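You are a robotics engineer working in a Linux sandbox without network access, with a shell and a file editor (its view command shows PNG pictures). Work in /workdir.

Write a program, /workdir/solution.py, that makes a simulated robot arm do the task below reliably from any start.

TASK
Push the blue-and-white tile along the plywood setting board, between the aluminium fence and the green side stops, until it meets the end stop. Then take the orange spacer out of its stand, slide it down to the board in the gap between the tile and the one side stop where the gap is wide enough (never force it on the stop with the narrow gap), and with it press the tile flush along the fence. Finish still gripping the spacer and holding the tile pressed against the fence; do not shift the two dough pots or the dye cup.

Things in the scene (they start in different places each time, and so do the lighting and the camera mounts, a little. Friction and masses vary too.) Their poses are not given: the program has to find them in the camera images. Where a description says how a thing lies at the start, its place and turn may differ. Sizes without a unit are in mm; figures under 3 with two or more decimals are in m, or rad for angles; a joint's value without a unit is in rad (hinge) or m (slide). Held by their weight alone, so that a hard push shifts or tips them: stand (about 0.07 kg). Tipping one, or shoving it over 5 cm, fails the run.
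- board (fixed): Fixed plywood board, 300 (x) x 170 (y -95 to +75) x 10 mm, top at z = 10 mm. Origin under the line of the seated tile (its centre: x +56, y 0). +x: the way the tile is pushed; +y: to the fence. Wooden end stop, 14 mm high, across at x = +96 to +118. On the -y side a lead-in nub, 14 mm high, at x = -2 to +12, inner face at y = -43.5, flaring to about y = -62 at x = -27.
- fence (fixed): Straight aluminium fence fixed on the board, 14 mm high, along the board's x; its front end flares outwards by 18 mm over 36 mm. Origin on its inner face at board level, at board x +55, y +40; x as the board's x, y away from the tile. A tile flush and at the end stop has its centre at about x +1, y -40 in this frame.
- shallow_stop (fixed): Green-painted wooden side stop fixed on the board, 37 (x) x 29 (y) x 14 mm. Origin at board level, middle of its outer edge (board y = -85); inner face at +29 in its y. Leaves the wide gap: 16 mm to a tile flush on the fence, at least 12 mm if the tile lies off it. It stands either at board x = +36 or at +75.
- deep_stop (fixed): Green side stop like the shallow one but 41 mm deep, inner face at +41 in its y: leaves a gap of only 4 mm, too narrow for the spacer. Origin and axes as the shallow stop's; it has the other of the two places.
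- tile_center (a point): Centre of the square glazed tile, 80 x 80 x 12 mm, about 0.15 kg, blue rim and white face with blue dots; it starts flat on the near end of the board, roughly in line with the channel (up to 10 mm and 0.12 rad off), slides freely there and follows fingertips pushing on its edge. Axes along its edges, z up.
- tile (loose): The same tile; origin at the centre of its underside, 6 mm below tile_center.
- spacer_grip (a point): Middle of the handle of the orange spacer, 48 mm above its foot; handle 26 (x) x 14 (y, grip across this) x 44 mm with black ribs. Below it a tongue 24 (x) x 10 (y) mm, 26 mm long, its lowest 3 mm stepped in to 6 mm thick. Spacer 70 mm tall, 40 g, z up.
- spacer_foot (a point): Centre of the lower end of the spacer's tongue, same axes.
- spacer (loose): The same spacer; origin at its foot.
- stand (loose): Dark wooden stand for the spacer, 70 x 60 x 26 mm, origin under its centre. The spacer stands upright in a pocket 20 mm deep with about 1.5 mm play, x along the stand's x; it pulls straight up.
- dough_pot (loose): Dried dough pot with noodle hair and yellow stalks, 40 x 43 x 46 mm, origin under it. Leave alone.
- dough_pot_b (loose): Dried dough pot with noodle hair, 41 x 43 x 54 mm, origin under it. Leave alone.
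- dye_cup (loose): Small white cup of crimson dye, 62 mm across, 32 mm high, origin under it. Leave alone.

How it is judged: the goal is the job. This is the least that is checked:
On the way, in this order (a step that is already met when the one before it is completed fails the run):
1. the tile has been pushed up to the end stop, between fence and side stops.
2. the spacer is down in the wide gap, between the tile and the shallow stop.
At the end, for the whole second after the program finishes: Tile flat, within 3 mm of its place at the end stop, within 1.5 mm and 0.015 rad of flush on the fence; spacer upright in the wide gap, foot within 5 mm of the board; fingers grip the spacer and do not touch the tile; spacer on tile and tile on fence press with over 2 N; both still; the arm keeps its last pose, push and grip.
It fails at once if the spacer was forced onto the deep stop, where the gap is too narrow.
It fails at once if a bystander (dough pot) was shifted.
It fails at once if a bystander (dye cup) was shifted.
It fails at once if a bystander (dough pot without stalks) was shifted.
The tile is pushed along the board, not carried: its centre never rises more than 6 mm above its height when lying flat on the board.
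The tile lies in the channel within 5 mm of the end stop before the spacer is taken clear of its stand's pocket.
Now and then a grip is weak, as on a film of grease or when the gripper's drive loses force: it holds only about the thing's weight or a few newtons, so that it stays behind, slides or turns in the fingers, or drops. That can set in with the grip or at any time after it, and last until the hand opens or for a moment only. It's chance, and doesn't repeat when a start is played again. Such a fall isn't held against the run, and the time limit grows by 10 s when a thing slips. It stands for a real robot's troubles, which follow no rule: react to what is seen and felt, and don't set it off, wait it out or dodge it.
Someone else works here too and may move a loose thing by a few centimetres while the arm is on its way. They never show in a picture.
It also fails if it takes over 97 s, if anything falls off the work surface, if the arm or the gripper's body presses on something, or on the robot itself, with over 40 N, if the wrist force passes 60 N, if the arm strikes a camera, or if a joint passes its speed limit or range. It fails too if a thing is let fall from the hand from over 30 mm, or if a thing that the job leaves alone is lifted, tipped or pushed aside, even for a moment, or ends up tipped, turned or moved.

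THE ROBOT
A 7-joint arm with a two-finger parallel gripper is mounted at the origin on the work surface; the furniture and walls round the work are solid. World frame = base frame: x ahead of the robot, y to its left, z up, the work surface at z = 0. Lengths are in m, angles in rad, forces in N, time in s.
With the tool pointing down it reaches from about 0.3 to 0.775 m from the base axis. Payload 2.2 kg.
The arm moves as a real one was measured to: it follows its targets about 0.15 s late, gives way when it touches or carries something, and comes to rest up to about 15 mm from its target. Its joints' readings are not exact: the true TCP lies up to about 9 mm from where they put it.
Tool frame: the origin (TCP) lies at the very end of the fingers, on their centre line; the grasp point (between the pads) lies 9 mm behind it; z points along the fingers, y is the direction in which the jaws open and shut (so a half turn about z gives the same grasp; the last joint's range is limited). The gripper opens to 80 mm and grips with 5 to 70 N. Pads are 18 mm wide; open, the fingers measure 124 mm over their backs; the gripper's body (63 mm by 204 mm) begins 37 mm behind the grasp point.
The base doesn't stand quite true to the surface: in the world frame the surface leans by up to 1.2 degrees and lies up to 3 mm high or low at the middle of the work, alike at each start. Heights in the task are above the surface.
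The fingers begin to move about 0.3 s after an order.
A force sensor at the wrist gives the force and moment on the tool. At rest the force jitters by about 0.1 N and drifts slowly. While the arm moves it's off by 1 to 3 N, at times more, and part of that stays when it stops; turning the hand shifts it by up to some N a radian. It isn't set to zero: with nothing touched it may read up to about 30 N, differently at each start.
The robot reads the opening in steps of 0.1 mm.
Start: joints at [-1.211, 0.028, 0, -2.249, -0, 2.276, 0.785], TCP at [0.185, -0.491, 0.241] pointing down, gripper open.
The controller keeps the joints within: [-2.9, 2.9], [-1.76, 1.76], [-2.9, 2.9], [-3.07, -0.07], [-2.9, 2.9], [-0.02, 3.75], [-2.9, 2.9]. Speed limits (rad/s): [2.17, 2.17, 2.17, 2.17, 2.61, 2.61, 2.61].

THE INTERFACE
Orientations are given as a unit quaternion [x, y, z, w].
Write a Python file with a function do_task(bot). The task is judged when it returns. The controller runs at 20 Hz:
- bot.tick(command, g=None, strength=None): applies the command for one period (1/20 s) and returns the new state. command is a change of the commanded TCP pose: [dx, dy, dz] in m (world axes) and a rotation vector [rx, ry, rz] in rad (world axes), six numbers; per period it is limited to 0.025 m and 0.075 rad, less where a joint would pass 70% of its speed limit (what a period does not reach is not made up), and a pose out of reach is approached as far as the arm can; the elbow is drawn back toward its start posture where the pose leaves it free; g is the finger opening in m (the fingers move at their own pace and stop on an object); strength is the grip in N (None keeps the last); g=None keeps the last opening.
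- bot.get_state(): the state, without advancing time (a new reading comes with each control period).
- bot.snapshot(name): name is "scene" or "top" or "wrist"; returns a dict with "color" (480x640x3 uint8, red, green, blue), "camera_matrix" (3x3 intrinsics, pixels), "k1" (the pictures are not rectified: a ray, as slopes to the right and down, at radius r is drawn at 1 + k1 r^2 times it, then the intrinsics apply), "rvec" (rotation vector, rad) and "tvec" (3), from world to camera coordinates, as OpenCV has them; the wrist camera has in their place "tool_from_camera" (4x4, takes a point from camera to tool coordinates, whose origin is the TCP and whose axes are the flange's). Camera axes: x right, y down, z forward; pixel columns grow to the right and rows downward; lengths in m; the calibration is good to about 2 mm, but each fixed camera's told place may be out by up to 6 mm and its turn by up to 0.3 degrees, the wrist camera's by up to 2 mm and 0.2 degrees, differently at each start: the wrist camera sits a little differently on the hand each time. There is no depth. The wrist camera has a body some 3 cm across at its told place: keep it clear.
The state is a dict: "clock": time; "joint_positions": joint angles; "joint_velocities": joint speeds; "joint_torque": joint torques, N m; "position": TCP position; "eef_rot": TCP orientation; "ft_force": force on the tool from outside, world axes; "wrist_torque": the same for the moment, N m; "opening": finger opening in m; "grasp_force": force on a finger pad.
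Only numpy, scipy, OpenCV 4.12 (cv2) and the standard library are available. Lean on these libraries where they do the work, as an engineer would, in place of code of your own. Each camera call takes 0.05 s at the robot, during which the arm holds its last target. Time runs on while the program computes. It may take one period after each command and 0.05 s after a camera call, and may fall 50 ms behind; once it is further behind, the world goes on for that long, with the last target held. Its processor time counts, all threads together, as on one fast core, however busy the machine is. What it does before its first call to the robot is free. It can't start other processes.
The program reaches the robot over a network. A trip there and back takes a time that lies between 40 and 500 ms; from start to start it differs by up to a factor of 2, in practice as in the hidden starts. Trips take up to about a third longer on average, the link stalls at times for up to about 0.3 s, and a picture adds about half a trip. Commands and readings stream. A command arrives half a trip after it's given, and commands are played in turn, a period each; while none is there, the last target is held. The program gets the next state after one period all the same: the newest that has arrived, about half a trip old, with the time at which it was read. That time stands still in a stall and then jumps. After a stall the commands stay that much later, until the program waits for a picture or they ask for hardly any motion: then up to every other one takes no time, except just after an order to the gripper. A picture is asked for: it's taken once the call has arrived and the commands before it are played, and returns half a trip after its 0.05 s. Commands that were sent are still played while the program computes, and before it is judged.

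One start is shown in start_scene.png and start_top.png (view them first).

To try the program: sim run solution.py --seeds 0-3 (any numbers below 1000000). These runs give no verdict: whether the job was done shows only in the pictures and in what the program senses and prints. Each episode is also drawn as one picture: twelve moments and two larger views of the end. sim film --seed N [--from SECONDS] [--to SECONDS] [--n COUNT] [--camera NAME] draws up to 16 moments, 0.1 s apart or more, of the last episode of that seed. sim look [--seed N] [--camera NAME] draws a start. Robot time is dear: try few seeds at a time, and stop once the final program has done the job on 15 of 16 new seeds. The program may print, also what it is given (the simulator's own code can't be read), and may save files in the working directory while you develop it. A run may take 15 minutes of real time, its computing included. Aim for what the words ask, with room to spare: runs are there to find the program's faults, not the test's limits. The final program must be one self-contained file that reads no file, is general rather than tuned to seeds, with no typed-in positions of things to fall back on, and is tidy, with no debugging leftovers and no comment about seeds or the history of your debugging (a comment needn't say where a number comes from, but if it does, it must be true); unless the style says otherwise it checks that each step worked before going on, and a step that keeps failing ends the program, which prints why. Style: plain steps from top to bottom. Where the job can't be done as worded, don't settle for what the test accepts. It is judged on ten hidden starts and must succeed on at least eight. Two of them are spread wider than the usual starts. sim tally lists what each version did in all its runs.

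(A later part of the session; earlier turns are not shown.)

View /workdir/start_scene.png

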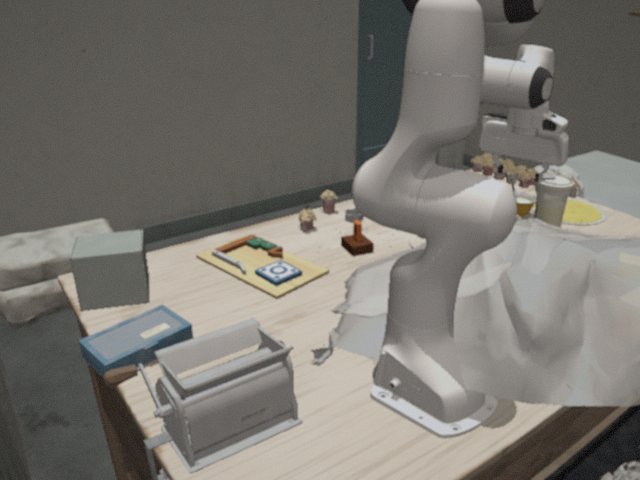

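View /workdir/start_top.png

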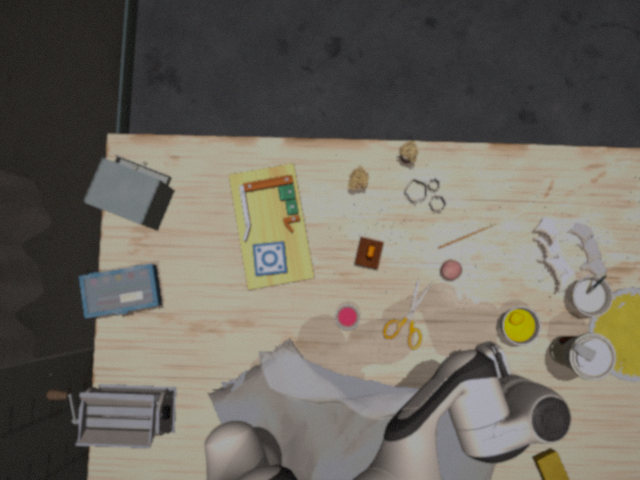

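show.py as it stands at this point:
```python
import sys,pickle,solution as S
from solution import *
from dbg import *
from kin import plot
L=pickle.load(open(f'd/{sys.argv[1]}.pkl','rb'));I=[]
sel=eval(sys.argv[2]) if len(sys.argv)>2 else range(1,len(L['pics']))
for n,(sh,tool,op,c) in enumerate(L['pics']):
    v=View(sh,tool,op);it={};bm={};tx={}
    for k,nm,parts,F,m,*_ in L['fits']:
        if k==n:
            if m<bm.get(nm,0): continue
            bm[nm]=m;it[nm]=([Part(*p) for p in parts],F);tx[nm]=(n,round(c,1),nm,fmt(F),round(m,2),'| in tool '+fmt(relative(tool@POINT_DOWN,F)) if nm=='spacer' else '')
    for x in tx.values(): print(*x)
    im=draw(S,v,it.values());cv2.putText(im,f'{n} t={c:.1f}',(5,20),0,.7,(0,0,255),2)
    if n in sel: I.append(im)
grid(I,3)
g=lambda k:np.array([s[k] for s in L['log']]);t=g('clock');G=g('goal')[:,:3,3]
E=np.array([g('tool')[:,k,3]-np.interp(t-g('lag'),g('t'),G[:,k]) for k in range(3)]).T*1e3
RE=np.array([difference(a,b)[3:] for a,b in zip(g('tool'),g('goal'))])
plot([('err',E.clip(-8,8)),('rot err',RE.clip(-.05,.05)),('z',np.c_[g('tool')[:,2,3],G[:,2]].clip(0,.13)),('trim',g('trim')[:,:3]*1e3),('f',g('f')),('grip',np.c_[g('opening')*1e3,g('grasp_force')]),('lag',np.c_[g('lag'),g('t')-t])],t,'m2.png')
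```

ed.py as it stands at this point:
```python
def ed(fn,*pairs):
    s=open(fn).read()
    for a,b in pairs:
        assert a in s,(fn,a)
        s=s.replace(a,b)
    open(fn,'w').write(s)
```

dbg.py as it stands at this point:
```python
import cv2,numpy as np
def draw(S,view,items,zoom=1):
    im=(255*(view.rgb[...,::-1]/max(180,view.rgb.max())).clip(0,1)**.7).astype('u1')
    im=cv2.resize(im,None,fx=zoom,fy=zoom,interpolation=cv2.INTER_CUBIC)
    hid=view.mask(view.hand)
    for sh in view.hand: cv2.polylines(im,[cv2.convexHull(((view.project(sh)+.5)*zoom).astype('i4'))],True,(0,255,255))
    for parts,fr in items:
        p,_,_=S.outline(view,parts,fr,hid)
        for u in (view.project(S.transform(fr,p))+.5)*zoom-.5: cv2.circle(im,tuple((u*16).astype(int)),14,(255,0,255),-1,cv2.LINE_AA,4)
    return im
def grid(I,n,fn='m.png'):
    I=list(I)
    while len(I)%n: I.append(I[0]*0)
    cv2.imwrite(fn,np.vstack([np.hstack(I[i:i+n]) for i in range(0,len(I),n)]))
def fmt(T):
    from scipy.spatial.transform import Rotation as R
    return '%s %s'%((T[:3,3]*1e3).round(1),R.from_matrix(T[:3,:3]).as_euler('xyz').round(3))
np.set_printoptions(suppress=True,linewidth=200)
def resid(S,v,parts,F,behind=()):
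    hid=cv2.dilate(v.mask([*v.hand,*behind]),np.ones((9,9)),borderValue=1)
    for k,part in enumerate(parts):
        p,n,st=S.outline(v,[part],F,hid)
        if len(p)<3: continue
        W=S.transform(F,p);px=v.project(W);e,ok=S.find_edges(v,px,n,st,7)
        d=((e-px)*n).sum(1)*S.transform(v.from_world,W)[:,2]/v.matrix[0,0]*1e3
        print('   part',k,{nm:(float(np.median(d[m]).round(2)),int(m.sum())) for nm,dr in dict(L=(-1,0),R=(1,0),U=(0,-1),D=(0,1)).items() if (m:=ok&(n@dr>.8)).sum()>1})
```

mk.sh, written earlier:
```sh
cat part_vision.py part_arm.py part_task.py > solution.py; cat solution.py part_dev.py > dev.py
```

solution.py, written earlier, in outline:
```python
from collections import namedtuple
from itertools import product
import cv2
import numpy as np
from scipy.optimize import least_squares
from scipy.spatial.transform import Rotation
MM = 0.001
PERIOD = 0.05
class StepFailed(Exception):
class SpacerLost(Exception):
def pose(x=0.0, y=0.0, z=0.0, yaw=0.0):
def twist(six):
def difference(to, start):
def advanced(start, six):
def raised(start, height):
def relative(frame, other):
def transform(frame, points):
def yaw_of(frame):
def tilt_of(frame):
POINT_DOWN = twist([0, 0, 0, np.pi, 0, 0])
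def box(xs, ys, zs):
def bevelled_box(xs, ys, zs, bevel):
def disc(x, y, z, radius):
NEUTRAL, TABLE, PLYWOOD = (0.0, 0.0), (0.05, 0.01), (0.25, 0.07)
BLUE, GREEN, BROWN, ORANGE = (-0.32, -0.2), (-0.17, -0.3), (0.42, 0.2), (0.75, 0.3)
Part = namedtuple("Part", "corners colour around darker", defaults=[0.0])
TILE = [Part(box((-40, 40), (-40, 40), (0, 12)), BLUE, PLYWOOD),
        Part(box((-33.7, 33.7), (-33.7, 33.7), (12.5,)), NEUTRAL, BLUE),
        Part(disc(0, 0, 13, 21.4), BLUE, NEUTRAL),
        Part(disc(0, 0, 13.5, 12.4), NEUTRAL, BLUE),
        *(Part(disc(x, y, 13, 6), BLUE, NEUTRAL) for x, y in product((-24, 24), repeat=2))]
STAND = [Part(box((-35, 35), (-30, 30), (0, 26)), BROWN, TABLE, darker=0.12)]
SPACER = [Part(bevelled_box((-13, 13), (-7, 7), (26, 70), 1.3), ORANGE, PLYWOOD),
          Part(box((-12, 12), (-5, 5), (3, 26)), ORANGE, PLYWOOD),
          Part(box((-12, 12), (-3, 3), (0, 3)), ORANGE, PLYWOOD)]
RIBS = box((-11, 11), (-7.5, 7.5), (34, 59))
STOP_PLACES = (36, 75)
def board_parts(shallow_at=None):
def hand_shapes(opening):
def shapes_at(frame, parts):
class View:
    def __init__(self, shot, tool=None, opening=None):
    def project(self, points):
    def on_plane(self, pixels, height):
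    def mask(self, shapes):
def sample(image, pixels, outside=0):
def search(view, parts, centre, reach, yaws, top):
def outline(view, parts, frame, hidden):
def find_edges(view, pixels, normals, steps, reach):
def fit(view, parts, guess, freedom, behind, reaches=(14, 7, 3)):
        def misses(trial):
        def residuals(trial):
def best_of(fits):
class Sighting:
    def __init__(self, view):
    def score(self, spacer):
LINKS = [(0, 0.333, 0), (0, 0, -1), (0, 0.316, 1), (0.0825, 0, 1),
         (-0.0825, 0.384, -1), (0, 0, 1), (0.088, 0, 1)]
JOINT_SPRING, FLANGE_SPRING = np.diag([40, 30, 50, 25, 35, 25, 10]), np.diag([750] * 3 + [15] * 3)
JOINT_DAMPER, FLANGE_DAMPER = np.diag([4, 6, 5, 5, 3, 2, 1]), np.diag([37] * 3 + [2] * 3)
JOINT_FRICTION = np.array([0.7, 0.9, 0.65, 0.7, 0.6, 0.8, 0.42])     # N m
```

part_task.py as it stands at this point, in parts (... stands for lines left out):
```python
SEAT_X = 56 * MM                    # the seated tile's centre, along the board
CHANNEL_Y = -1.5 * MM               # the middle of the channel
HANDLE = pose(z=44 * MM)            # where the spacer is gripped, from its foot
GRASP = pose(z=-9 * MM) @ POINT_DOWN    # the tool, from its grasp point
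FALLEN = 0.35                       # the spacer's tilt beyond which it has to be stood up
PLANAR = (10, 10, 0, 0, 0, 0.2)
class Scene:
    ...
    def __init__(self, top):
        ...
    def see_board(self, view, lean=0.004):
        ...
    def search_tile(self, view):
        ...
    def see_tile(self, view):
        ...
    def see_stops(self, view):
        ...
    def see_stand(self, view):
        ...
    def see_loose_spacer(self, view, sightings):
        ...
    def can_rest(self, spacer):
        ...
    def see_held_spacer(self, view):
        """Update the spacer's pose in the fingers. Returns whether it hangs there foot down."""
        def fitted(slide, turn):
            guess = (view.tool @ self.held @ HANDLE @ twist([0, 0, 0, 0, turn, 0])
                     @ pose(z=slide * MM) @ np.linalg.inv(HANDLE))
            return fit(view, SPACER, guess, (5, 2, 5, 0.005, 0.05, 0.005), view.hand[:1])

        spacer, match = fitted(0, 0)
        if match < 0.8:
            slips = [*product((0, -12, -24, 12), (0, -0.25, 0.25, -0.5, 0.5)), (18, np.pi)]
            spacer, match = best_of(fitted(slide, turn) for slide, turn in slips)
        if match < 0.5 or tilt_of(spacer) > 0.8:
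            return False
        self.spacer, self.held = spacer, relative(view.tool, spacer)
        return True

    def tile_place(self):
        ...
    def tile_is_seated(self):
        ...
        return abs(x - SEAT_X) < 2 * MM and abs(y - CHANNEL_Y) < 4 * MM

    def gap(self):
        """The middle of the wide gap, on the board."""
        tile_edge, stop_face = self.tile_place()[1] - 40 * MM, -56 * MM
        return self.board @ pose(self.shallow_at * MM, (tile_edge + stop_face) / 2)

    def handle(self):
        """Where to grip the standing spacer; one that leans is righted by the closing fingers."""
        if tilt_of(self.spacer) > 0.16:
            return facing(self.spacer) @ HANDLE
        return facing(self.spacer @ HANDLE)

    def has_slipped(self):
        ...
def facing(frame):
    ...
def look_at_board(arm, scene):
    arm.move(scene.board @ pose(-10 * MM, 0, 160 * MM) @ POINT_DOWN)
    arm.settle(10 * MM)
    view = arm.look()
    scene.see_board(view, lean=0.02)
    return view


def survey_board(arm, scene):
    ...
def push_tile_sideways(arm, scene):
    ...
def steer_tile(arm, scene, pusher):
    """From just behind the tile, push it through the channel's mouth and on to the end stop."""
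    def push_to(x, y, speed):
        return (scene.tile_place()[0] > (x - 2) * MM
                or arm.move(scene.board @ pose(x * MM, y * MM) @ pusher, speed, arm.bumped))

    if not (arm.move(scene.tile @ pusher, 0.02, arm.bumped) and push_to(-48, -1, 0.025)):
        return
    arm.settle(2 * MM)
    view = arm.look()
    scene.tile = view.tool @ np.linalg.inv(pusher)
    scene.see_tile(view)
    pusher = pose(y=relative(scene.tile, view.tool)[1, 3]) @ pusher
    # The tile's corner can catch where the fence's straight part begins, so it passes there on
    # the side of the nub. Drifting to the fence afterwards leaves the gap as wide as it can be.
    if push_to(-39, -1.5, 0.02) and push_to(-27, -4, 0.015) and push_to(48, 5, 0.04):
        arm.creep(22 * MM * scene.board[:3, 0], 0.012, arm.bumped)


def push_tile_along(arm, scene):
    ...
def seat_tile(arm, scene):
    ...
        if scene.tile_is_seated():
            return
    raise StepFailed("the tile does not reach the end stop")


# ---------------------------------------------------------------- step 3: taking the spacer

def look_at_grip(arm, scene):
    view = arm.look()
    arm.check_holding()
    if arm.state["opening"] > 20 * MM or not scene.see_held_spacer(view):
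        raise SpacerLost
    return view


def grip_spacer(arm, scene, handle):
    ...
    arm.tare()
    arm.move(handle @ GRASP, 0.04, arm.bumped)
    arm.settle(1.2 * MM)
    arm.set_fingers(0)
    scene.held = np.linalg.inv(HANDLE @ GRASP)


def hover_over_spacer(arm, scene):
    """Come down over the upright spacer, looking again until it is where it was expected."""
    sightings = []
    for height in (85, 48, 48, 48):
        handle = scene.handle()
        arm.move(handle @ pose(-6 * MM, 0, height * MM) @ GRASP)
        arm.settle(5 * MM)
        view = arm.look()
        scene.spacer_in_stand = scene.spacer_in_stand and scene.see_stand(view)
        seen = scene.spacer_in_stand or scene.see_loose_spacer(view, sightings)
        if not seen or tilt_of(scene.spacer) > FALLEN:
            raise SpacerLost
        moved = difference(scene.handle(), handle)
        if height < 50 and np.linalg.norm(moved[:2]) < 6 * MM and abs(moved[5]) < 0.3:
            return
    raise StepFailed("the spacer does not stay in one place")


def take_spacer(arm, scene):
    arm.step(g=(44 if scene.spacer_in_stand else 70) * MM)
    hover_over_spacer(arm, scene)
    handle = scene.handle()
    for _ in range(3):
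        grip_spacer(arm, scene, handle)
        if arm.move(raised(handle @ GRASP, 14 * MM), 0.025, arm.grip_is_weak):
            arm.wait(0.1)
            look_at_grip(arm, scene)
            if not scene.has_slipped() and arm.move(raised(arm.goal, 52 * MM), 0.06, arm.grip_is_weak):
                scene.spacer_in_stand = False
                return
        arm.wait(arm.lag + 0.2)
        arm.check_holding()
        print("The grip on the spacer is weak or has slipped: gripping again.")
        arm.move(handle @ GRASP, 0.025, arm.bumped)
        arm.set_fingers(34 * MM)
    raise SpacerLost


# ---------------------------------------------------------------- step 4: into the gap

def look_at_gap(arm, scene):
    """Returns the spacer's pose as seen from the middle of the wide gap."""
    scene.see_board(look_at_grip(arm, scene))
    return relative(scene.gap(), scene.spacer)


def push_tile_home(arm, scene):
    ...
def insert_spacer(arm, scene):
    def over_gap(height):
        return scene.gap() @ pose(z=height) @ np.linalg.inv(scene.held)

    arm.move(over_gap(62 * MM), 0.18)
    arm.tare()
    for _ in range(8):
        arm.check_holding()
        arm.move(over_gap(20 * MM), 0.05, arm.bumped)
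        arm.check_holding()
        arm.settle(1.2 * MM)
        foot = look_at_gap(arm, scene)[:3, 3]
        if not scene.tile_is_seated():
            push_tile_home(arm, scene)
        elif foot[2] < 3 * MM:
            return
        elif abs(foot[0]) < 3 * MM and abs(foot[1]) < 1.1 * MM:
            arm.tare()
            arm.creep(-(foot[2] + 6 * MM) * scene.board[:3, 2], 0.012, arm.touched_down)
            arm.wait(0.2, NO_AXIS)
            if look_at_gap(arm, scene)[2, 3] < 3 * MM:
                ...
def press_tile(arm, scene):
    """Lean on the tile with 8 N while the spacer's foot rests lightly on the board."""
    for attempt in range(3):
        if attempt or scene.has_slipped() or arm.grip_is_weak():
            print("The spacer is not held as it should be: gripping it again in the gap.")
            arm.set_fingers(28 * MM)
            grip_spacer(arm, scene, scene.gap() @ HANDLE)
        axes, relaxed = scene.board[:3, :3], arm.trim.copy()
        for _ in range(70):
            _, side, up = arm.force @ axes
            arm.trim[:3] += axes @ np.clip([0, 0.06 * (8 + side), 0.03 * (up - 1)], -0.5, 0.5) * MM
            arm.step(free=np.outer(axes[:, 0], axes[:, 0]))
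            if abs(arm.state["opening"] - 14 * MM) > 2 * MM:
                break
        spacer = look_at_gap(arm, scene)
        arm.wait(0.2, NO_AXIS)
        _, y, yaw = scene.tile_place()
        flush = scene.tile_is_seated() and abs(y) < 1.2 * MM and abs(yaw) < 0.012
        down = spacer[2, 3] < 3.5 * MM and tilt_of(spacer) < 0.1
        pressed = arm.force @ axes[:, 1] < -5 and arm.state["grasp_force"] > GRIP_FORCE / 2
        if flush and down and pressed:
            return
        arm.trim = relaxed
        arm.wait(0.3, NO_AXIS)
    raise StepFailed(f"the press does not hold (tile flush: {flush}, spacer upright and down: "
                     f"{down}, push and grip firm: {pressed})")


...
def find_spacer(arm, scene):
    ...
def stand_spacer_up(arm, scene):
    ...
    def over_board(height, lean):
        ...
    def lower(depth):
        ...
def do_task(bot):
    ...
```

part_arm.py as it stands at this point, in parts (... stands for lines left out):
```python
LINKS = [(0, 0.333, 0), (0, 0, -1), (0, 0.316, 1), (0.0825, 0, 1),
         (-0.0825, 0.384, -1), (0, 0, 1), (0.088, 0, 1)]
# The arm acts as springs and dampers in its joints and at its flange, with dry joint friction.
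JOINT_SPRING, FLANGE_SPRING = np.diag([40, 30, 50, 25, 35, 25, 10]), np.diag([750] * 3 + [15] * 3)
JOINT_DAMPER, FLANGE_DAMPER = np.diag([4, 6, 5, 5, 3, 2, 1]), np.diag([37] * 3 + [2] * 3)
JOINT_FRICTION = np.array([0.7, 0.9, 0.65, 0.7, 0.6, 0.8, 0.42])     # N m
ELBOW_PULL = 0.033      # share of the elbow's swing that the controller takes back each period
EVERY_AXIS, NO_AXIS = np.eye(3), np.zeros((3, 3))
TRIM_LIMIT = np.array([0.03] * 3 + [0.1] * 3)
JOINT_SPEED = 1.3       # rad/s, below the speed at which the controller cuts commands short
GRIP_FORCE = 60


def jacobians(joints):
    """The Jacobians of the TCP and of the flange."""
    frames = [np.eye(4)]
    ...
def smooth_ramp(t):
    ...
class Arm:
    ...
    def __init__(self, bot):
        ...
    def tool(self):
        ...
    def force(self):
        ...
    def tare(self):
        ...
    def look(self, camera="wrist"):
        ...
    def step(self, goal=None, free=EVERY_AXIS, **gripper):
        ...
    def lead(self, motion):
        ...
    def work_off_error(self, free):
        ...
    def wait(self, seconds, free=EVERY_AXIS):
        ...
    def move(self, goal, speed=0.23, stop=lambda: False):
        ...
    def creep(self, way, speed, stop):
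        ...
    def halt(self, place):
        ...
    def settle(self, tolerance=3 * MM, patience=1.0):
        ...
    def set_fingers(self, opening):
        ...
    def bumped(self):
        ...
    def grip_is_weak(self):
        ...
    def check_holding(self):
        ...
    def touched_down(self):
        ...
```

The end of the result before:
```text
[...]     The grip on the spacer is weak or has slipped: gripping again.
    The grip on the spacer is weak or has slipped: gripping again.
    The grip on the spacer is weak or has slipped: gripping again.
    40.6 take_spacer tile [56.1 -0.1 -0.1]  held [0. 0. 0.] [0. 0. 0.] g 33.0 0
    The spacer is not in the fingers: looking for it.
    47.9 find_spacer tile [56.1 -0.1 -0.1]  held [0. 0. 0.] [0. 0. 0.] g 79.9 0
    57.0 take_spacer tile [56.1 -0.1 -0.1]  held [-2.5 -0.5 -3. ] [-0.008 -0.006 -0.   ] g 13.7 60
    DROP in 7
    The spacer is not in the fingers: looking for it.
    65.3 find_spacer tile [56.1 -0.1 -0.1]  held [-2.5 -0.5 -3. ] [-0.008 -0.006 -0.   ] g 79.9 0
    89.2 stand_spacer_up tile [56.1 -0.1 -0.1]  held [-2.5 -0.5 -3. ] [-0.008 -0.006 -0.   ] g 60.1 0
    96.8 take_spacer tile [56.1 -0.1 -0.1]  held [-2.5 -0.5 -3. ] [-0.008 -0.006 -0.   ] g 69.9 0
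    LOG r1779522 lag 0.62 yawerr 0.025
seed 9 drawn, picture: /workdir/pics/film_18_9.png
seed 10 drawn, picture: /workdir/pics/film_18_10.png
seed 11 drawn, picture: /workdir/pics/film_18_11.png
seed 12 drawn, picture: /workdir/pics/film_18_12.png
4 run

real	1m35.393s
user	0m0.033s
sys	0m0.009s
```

```bash
cd /workdir; python3 - <<'E'
import pickle,numpy as np
L=pickle.load(open('d/r1779522.pkl','rb'))
for s in L['log'][::2]:
    if 27.5<s['clock']<37: print(round(s['clock'],2),round(s['opening']*1e3,1),round(s['grasp_force'],2),round(s['goal'][2,3]*1e3,1),round(s['tool'][2,3]*1e3,1),s['f'].round(1))
E
python3 show.py r1780488 "range(7,16)" | grep spacer
```

View /workdir/m.png

```text
27.55 44.0 0.0 53.0 82.0 [-0.  -0.   0.4]
27.65 44.0 0.0 50.6 74.3 [-0.6  0.   0. ]
27.74 44.0 0.0 49.8 67.5 [-0.4  0.1 -0.1]
27.85 44.0 0.0 49.8 60.4 [-0.2 -0.   0. ]
27.93 44.0 0.0 49.8 56.4 [-0.4 -0.5  0.1]
28.04 44.0 0.0 49.8 52.4 [-0.1 -0.2 -0. ]
28.13 44.0 0.0 49.8 51.2 [ 0.2 -0.2 -0. ]
28.24 44.0 0.0 49.8 51.0 [ 0.  -0.1  0.3]
28.32 44.0 0.0 49.8 51.0 [ 0.2 -0.3  0.4]
28.43 44.0 0.0 49.8 51.0 [ 0.1 -0.1  0.4]
28.52 44.0 0.0 49.8 51.0 [-0.  -0.1  0.4]
28.65 44.0 0.0 49.8 51.0 [ 0.1 -0.1  0.3]
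28.74 44.0 0.0 49.8 51.0 [ 0.1 -0.1  0.3]
28.85 44.0 0.0 49.8 50.9 [ 0.1 -0.1  0.4]
28.93 44.0 0.0 49.8 50.9 [ 0.1 -0.1  0.3]
29.01 44.0 0.0 49.8 50.9 [ 0.  -0.1  0.3]
29.12 44.0 0.0 49.8 50.8 [ 0.  -0.1  0.3]
29.23 44.0 0.0 49.8 50.8 [ 0.1 -0.1  0.3]
29.32 44.0 0.0 49.8 50.7 [ 0.2 -0.1  0.4]
29.44 44.0 0.0 49.8 50.7 [ 0.1 -0.1  0.4]
29.55 44.0 0.0 49.8 50.6 [0.1 0.  0.3]
29.65 44.0 0.0 49.8 50.5 [ 0.1 -0.   0.3]
29.75 44.0 0.0 49.8 50.5 [ 0.1 -0.   0.2]
29.84 44.0 0.0 49.8 50.4 [ 0.1 -0.1  0.3]
29.95 44.0 0.0 49.8 50.4 [ 0.1 -0.1  0.3]
30.04 41.9 0.0 49.8 50.4 [ 0.  -0.1  0.2]
30.12 34.7 0.0 49.8 50.4 [ 0.1 -0.   0.3]
30.25 22.6 0.0 49.8 50.4 [ 0.1 -0.   0.3]
30.32 14.9 0.0 49.8 50.3 [ 0.1 -0.   0.3]
30.44 13.7 60.0 49.8 50.3 [ 0.1 -0.1  0.2]
30.52 13.7 60.0 49.8 50.3 [0.  0.  0.3]
30.65 14.0 9.53 49.9 50.3 [ 0.  -0.1  0.4]
30.73 14.0 9.35 50.3 50.3 [-0.1  0.   0.6]
30.85 14.0 9.34 50.3 50.3 [-0.1  0.   0.6]
30.95 14.0 9.34 50.3 50.3 [-0.   0.1  0.7]
31.04 14.0 9.34 50.3 50.3 [-0.1  0.   0.7]
31.16 14.0 9.34 50.3 50.3 [-0.   0.1  0.7]
31.24 14.0 9.34 50.3 50.3 [0.  0.1 0.6]
31.35 14.0 9.34 50.3 50.3 [-0.   0.1  0.7]
31.42 14.0 9.34 50.2 50.3 [0.  0.1 0.8]
31.54 14.0 9.34 49.9 50.3 [0.1 0.1 0.9]
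31.62 14.0 9.34 49.8 50.3 [0.1 0.1 1. ]
31.75 14.0 9.34 49.8 50.3 [0.  0.1 1.1]
31.85 14.0 9.34 49.8 50.3 [-0.   0.1  0.9]
31.94 14.0 9.34 49.8 50.3 [-0.  -0.   0.4]
32.04 14.0 9.34 49.8 50.3 [ 0.  -0.   0.5]
32.14 14.0 9.34 49.8 50.3 [-0.1  0.1  0.5]
32.25 14.0 9.34 49.8 50.3 [0.  0.  0.6]
32.34 14.4 0.0 49.8 50.3 [ 0.  -0.1  0.5]
32.4 18.0 0.0 49.8 50.3 [ 0.1 -0.1  0.3]
32.54 30.9 0.0 49.8 50.3 [ 0.1 -0.   0.3]
32.58 32.7 0.0 49.8 50.3 [ 0.1 -0.   0.3]
32.75 34.0 0.0 49.8 50.3 [-0.   0.  -0.1]
32.84 34.0 0.0 49.8 50.3 [-0.1 -0.1  0.1]
32.94 34.0 0.0 49.8 50.3 [-0. -0. -0.]
33.04 34.0 0.0 49.8 50.3 [-0.  0. -0.]
33.15 34.0 0.0 49.8 50.3 [-0.1  0.   0. ]
33.25 34.0 0.0 49.8 50.3 [-0. -0.  0.]
33.35 34.0 0.0 49.8 50.3 [ 0.  -0.1 -0. ]
33.44 34.0 0.0 49.8 50.3 [-0.  0.  0.]
33.53 34.0 0.0 49.8 50.3 [0. 0. 0.]
33.64 34.0 0.0 49.8 50.3 [-0.   0.  -0.1]
33.72 34.0 0.0 49.8 50.3 [-0.   0.  -0.1]
33.84 34.0 0.0 49.8 50.2 [ 0. -0.  0.]
33.95 34.0 0.0 49.8 50.2 [ 0.  -0.1  0. ]
34.04 34.0 0.0 49.8 50.1 [-0. -0. -0.]
34.13 32.4 0.0 49.8 50.1 [0.1 0.  0. ]
34.23 24.8 0.0 49.8 50.1 [ 0.1 -0.   0.1]
34.33 14.1 0.0 49.8 50.1 [ 0.  -0.  -0.1]
34.45 13.7 60.0 49.8 50.1 [-0.1 -0.   0.1]
34.53 13.8 25.3 49.8 50.1 [-0.1  0.   0. ]
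34.62 14.0 3.13 49.9 50.1 [ 0.1 -0.1  0. ]
34.72 14.0 2.87 50.1 50.1 [ 0.  -0.1 -0. ]
34.85 14.0 2.86 50.1 50.1 [ 0.  -0.1  0. ]
34.94 14.0 2.86 50.1 50.1 [ 0. -0.  0.]
35.05 14.0 2.86 50.1 50.1 [ 0.1 -0.1  0.1]
35.15 14.0 2.86 50.1 50.1 [ 0.   0.1 -0.2]
35.25 14.0 2.86 50.1 50.1 [ 0.1 -0.  -0.1]
35.31 14.0 2.86 50.1 50.1 [ 0.  -0.  -0.1]
35.45 14.0 2.86 50.1 50.2 [ 0.  -0.  -0.1]
35.55 14.0 2.86 49.8 50.1 [ 0.1  0.  -0.1]
35.64 14.0 2.86 49.8 50.1 [ 0.  -0.  -0.1]
35.73 14.0 2.86 49.8 50.1 [ 0.1 -0.  -0.1]
35.81 14.0 2.86 49.8 50.1 [ 0.  0. -0.]
35.91 14.0 2.86 49.8 50.1 [ 0.  -0.  -0.1]
36.02 14.0 2.86 49.8 50.1 [-0.1  0.   0.1]
36.12 14.0 2.86 49.8 50.1 [-0.   0.   0.2]
36.23 14.0 2.86 49.8 50.1 [-0.1  0.   0.2]
36.33 14.0 2.86 49.8 50.1 [-0.   0.   0.1]
36.33 14.0 2.86 49.8 50.1 [-0.   0.   0.1]
36.33 14.0 2.86 49.8 50.1 [-0.   0.   0.1]
36.62 33.1 0.0 49.8 50.1 [ 0.  0. -0.]
36.74 34.0 0.0 49.8 50.1 [ 0.1 -0.  -0.1]
36.83 34.0 0.0 49.8 50.1 [ 0.  0. -0.]
36.95 34.0 0.0 49.8 50.1 [ 0.  -0.1 -0. ]
5 23.8 spacer [ 594.7 -215.8    9.8] [-0.018  0.015  0.322] 10 | in tool [   7.    -7.6 -115.7] [-0.014  0.018  0.006]
6 25.6 spacer [ 594.2 -215.3   10.1] [-0.015  0.014  0.322] 10 | in tool [  2.8   1.6 -81.7] [-0.012  0.017  0.003]
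7 30.2 spacer [ 593.  -215.1   21.7] [-0.008  0.015  0.322] 10 | in tool [ -2.    0.7 -36.5] [-0.007  0.017 -0.002]
8 36.4 spacer [610.  -57.7  -1.6] [-0.085  0.035  2.967] 10 | in tool [  18.3   76.3 -221.4] [-0.084  0.031  2.973]
9 38.9 spacer [609.3 -58.7   7.5] [ 0.105 -0.01  -0.154] 10 | in tool [  21.4    2.1 -124.5] [ 0.102 -0.011 -0.155]
10 40.6 spacer [607.  -58.9   3.5] [-0.096  0.019  2.969] 10 | in tool [   4.1    3.9 -122.6] [-0.095  0.019  3.132]
11 42.6 spacer [607.6 -57.8   8.4] [-0.1    0.01   2.966] 10 | in tool [  7.7   5.1 -76.7] [-0.099  0.008  3.137]
12 51.5 spacer [596.8 -59.7  26. ] [ 0.005  0.167 -0.177] 10 | in tool [-10.3  -0.8 -29.9] [0.002 0.167 0.002]
13 56.2 spacer [609.9 -57.1  31.6] [-0.005 -0.021 -0.169] 10 | in tool [ -8.7  -0.4 -31. ] [0.008 0.137 0.004]
14 58.1 spacer [605.3 -54.   32.2] [-0.014  0.032 -0.165] 10 | in tool [-10.   -0.6 -30. ] [0.006 0.164 0.006]
15 61.3 spacer [607.8 -53.7  -4.3] [-0.008  0.031 -0.159] 10 | in tool [-11.4   0.4 -56.3] [0.012 0.169 0.011]
17 69.4 spacer [581.6 -51.8  10. ] [ 1.58   0.015 -2.635] 10 | in tool [ -16.3    3.3 -210.6] [ 1.57   0.013 -2.632]
18 71.9 spacer [586.6 -50.1  30. ] [ 1.72  -0.113 -2.612] 10 | in tool [ 45.8 -36.9 -69.9] [ 1.719 -0.116 -2.613]
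```

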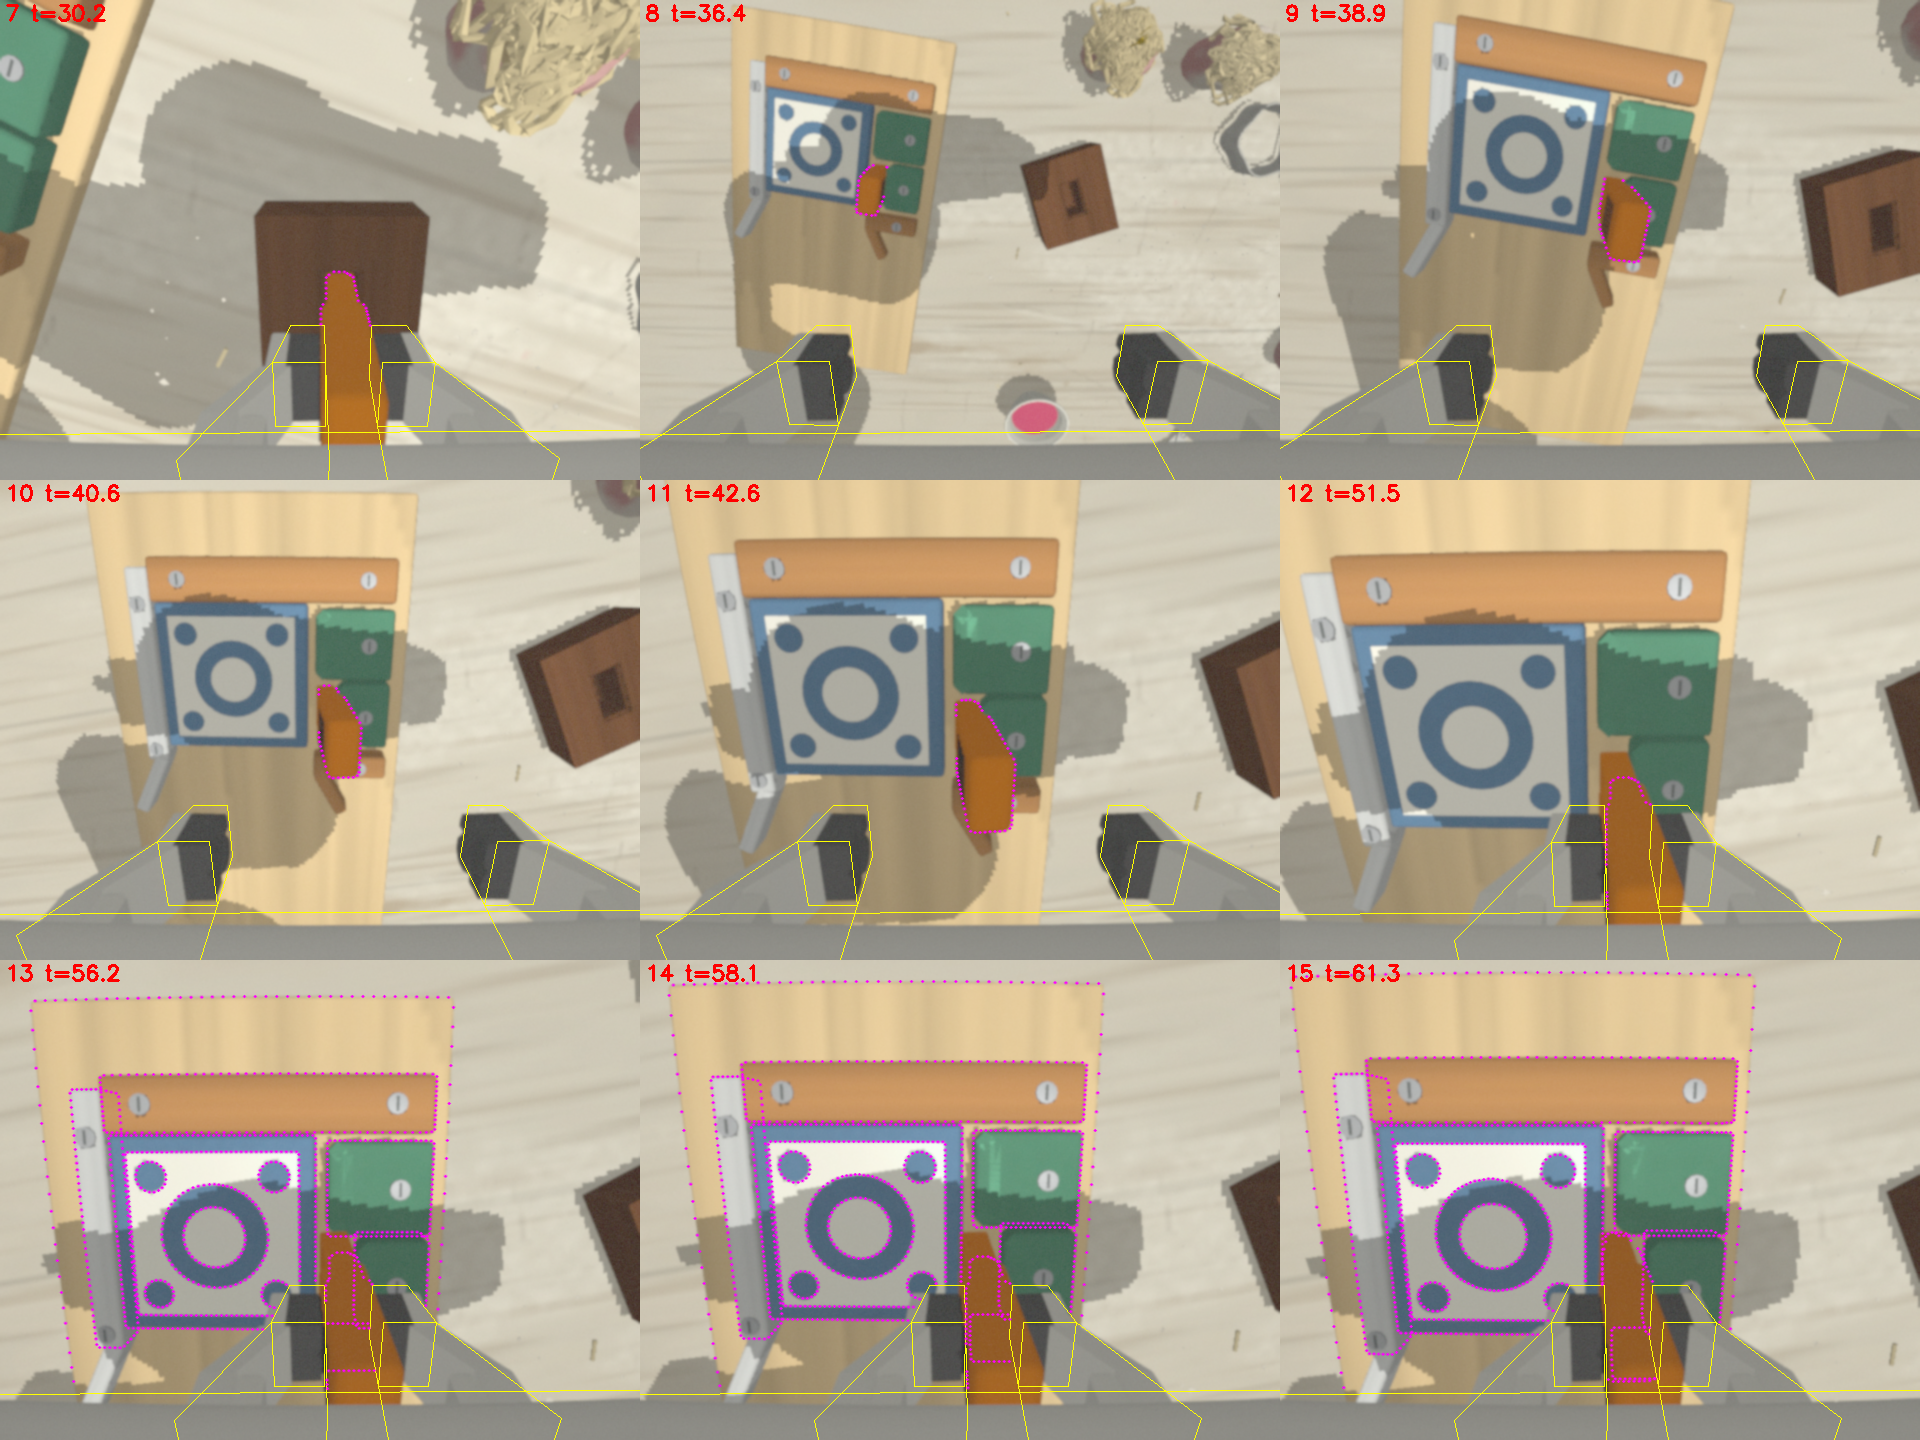

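```bash
cd /workdir; python3 - <<'E'
from ed import ed
s=open('part_task.py').read()
a=s.index("        def fitted(slide, turn)");b=s.index("        self.spacer, self.held = spacer")
s=s[:a]+'''        def fitted(slide, turn, roll=0):
            guess = (view.tool @ self.held @ HANDLE @ twist([0, 0, 0, roll, turn, 0])
                     @ pose(z=slide * MM) @ np.linalg.inv(HANDLE))
            return fit(view, SPACER, guess, (5, 2, 5, 0.02, 0.05, 0.005), view.hand[:1])

        spacer, match = fitted(0, 0)
        if match < 0.8:
            slips = [*product((0, -12, -24, 12), (0, -0.25, 0.25, -0.5, 0.5)),
                     (0, 0, -0.1), (0, 0, 0.1), (18, np.pi)]
            spacer, match = best_of(fitted(*slip) for slip in slips)
        if match < 0.65 or tilt_of(spacer) > 0.8:
            return False
'''+s[b:]
a=s.index("def take_spacer");b=s.index("# ---------------------------------------------------------------- step 4")
s=s[:a]+'''def lift_spacer(arm, scene, handle):
    """Lift a little, see that the spacer comes along, lift it clear. Returns whether it did."""
    if arm.move(raised(handle @ GRASP, 14 * MM), 0.025, arm.grip_is_weak):
        arm.wait(0.1)
        came_along = scene.see_held_spacer(arm.look()) and not scene.has_slipped()
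        if came_along and arm.move(raised(arm.goal, 52 * MM), 0.06, arm.grip_is_weak):
            return True
        arm.wait(arm.lag)
    arm.check_holding()
    return False


def take_spacer(arm, scene):
    arm.step(g=(44 if scene.spacer_in_stand else 70) * MM)
    hover_over_spacer(arm, scene)
    handle = scene.handle()
    arm.tare()
    arm.move(handle @ GRASP, 0.04, arm.bumped)
    arm.settle(1.5 * MM)
    for _ in range(5):
        close_on_spacer(arm, scene)
        if lift_spacer(arm, scene, handle):
            scene.spacer_in_stand = False
            return
        print("The grip on the spacer is weak or has slipped: gripping again.")
        arm.move(handle @ GRASP, 0.025, arm.bumped)
        arm.set_fingers(REGRIP_OPENING)
    raise SpacerLost


'''+s[b:]
a=s.index("def look_at_grip");b=s.index("def hover_over")
s=s[:a]+'''def close_on_spacer(arm, scene):
    arm.set_fingers(0)
    scene.held = np.linalg.inv(HANDLE @ GRASP)


'''+s[b:]
open('part_task.py','w').write(s)
ed('part_task.py',
("PLANAR =","REGRIP_OPENING = 26 * MM            # lets go of the spacer, but keeps it from falling over\nPLANAR ="),
("    scene.see_board(look_at_grip(arm, scene))\n","    view = arm.look()\n    arm.check_holding()\n    if not scene.see_held_spacer(view):\n        raise SpacerLost\n    scene.see_board(view)\n"),
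("            arm.set_fingers(28 * MM)\n            grip_spacer(arm, scene, scene.gap() @ HANDLE)\n","            arm.set_fingers(REGRIP_OPENING)\n            arm.move(scene.gap() @ HANDLE @ GRASP, 0.04, arm.bumped)\n            arm.settle(1.5 * MM)\n            arm.tare()\n            close_on_spacer(arm, scene)\n"),
("    def handle(self):",'''    def spacer_is_down(self):
        x, y, z = relative(self.gap(), self.spacer)[:3, 3]
        return abs(x) < 11 * MM and abs(y) < 6 * MM and -8 * MM < z < 3 * MM

    def handle(self):'''),
("        elif foot[2] < 3 * MM:","        elif scene.spacer_is_down():"),
("            if look_at_gap(arm, scene)[2, 3] < 3 * MM:","            look_at_gap(arm, scene)\n            if scene.spacer_is_down():"),
("down = spacer[2, 3] < 3.5 * MM and","down = scene.spacer_is_down() and"),
('arm.state["grasp_force"] > GRIP_FORCE / 2','not arm.grip_is_weak()'),
('''            if abs(arm.state["opening"] - 14 * MM) > 2 * MM:''','''            if arm.grip_is_weak():'''),
("    for attempt in range(3):\n        if attempt or","    for attempt in range(5):\n        if attempt or"))
ed('part_arm.py',("JOINT_SPEED = 1.3 ","JOINT_SPEED = 1.2 "))
E
sh mk.sh; cat > t15.py <<'E'
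import sys,pickle,time,solution as S
from solution import *
from dbg import *
cv2.setNumThreads(1);I=[];f0=S.fit;M=[]
def f(*a):
    r=f0(*a);M.append(r[1]);return r
S.fit=f
for r,ns in dict(r1780488=range(12,16),r1698184=range(12,14),r1693702=range(6,10),r1613405=(6,7,8,11,12),r1613396=(6,7,9)).items():
  L=pickle.load(open(f'd/{r}.pkl','rb'));V=[View(*p[:3]) for p in L['pics']];s=Scene(V[0]);s.held=np.linalg.inv(HANDLE@GRASP)
  for n in ns:
    M.clear();ok=s.see_held_spacer(V[n]);print(r,n,ok,fmt(GRASP@s.held@HANDLE),round(max(M),2),len(M));I.append(draw(S,V[n],[(SPACER,s.spacer)],2)[480:920,540:840])
grid(I,6)
E
python3 t15.py; cp m.png a.png; python3 show.py r1779522 >/dev/null
```

View /workdir/a.png

View /workdir/m2.png

```text
r1780488 12 True [-5.4 -1.3 -6.1] [ 0.091 -0.08   0.009] 0.83 24
r1780488 13 True [-5.4 -1.2 -6.3] [ 0.1   -0.083  0.009] 0.8 1
r1780488 14 True [-6.2 -1.4 -7.7] [ 0.103 -0.09   0.009] 0.87 24
r1780488 15 True [-5.8 -1.4 -7.3] [ 0.106 -0.099  0.008] 0.86 1
r1698184 12 False [0. 0. 0.] [0. 0. 0.] 0.93 24
r1698184 13 False [0. 0. 0.] [0. 0. 0.] 0.93 24
r1693702 6 True [-3.5 -0.7 -3.5] [0.    0.001 0.003] 0.91 1
r1693702 7 True [-3.4 -0.7 -3.2] [-0.002  0.006  0.006] 0.85 1
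r1693702 8 True [ -4.2  -0.9 -25.9] [ 0.007 -0.058  0.008] 0.87 24
r1693702 9 True [ 2.3 -0.8 -1.1] [ 0.001 -0.001  0.009] 0.93 24
r1613405 6 True [ -4.9  -1.3 -15.5] [-0.008  0.031  0.003] 0.8 1
r1613405 7 True [-5.  -1.5 -4.1] [ 0.003 -0.004  0.005] 0.91 1
r1613405 8 True [-4.9 -1.5 -3.5] [ 0.003 -0.002  0.007] 0.9 1
r1613405 11 True [-4.6 -1.4 -3.2] [0.003 0.003 0.009] 0.91 1
r1613405 12 True [-4.  -1.3 -2.1] [-0.005  0.007  0.009] 0.91 1
r1613396 6 True [ -3.3   0.2 -14.7] [-0.013  0.098  0.005] 0.91 24
r1613396 7 True [-2.3  0.2 -1.2] [-0.003  0.018  0.006] 0.96 1
r1613396 9 True [-2.6  0.1 -1.7] [-0.001 -0.002  0.007] 0.94 1
```

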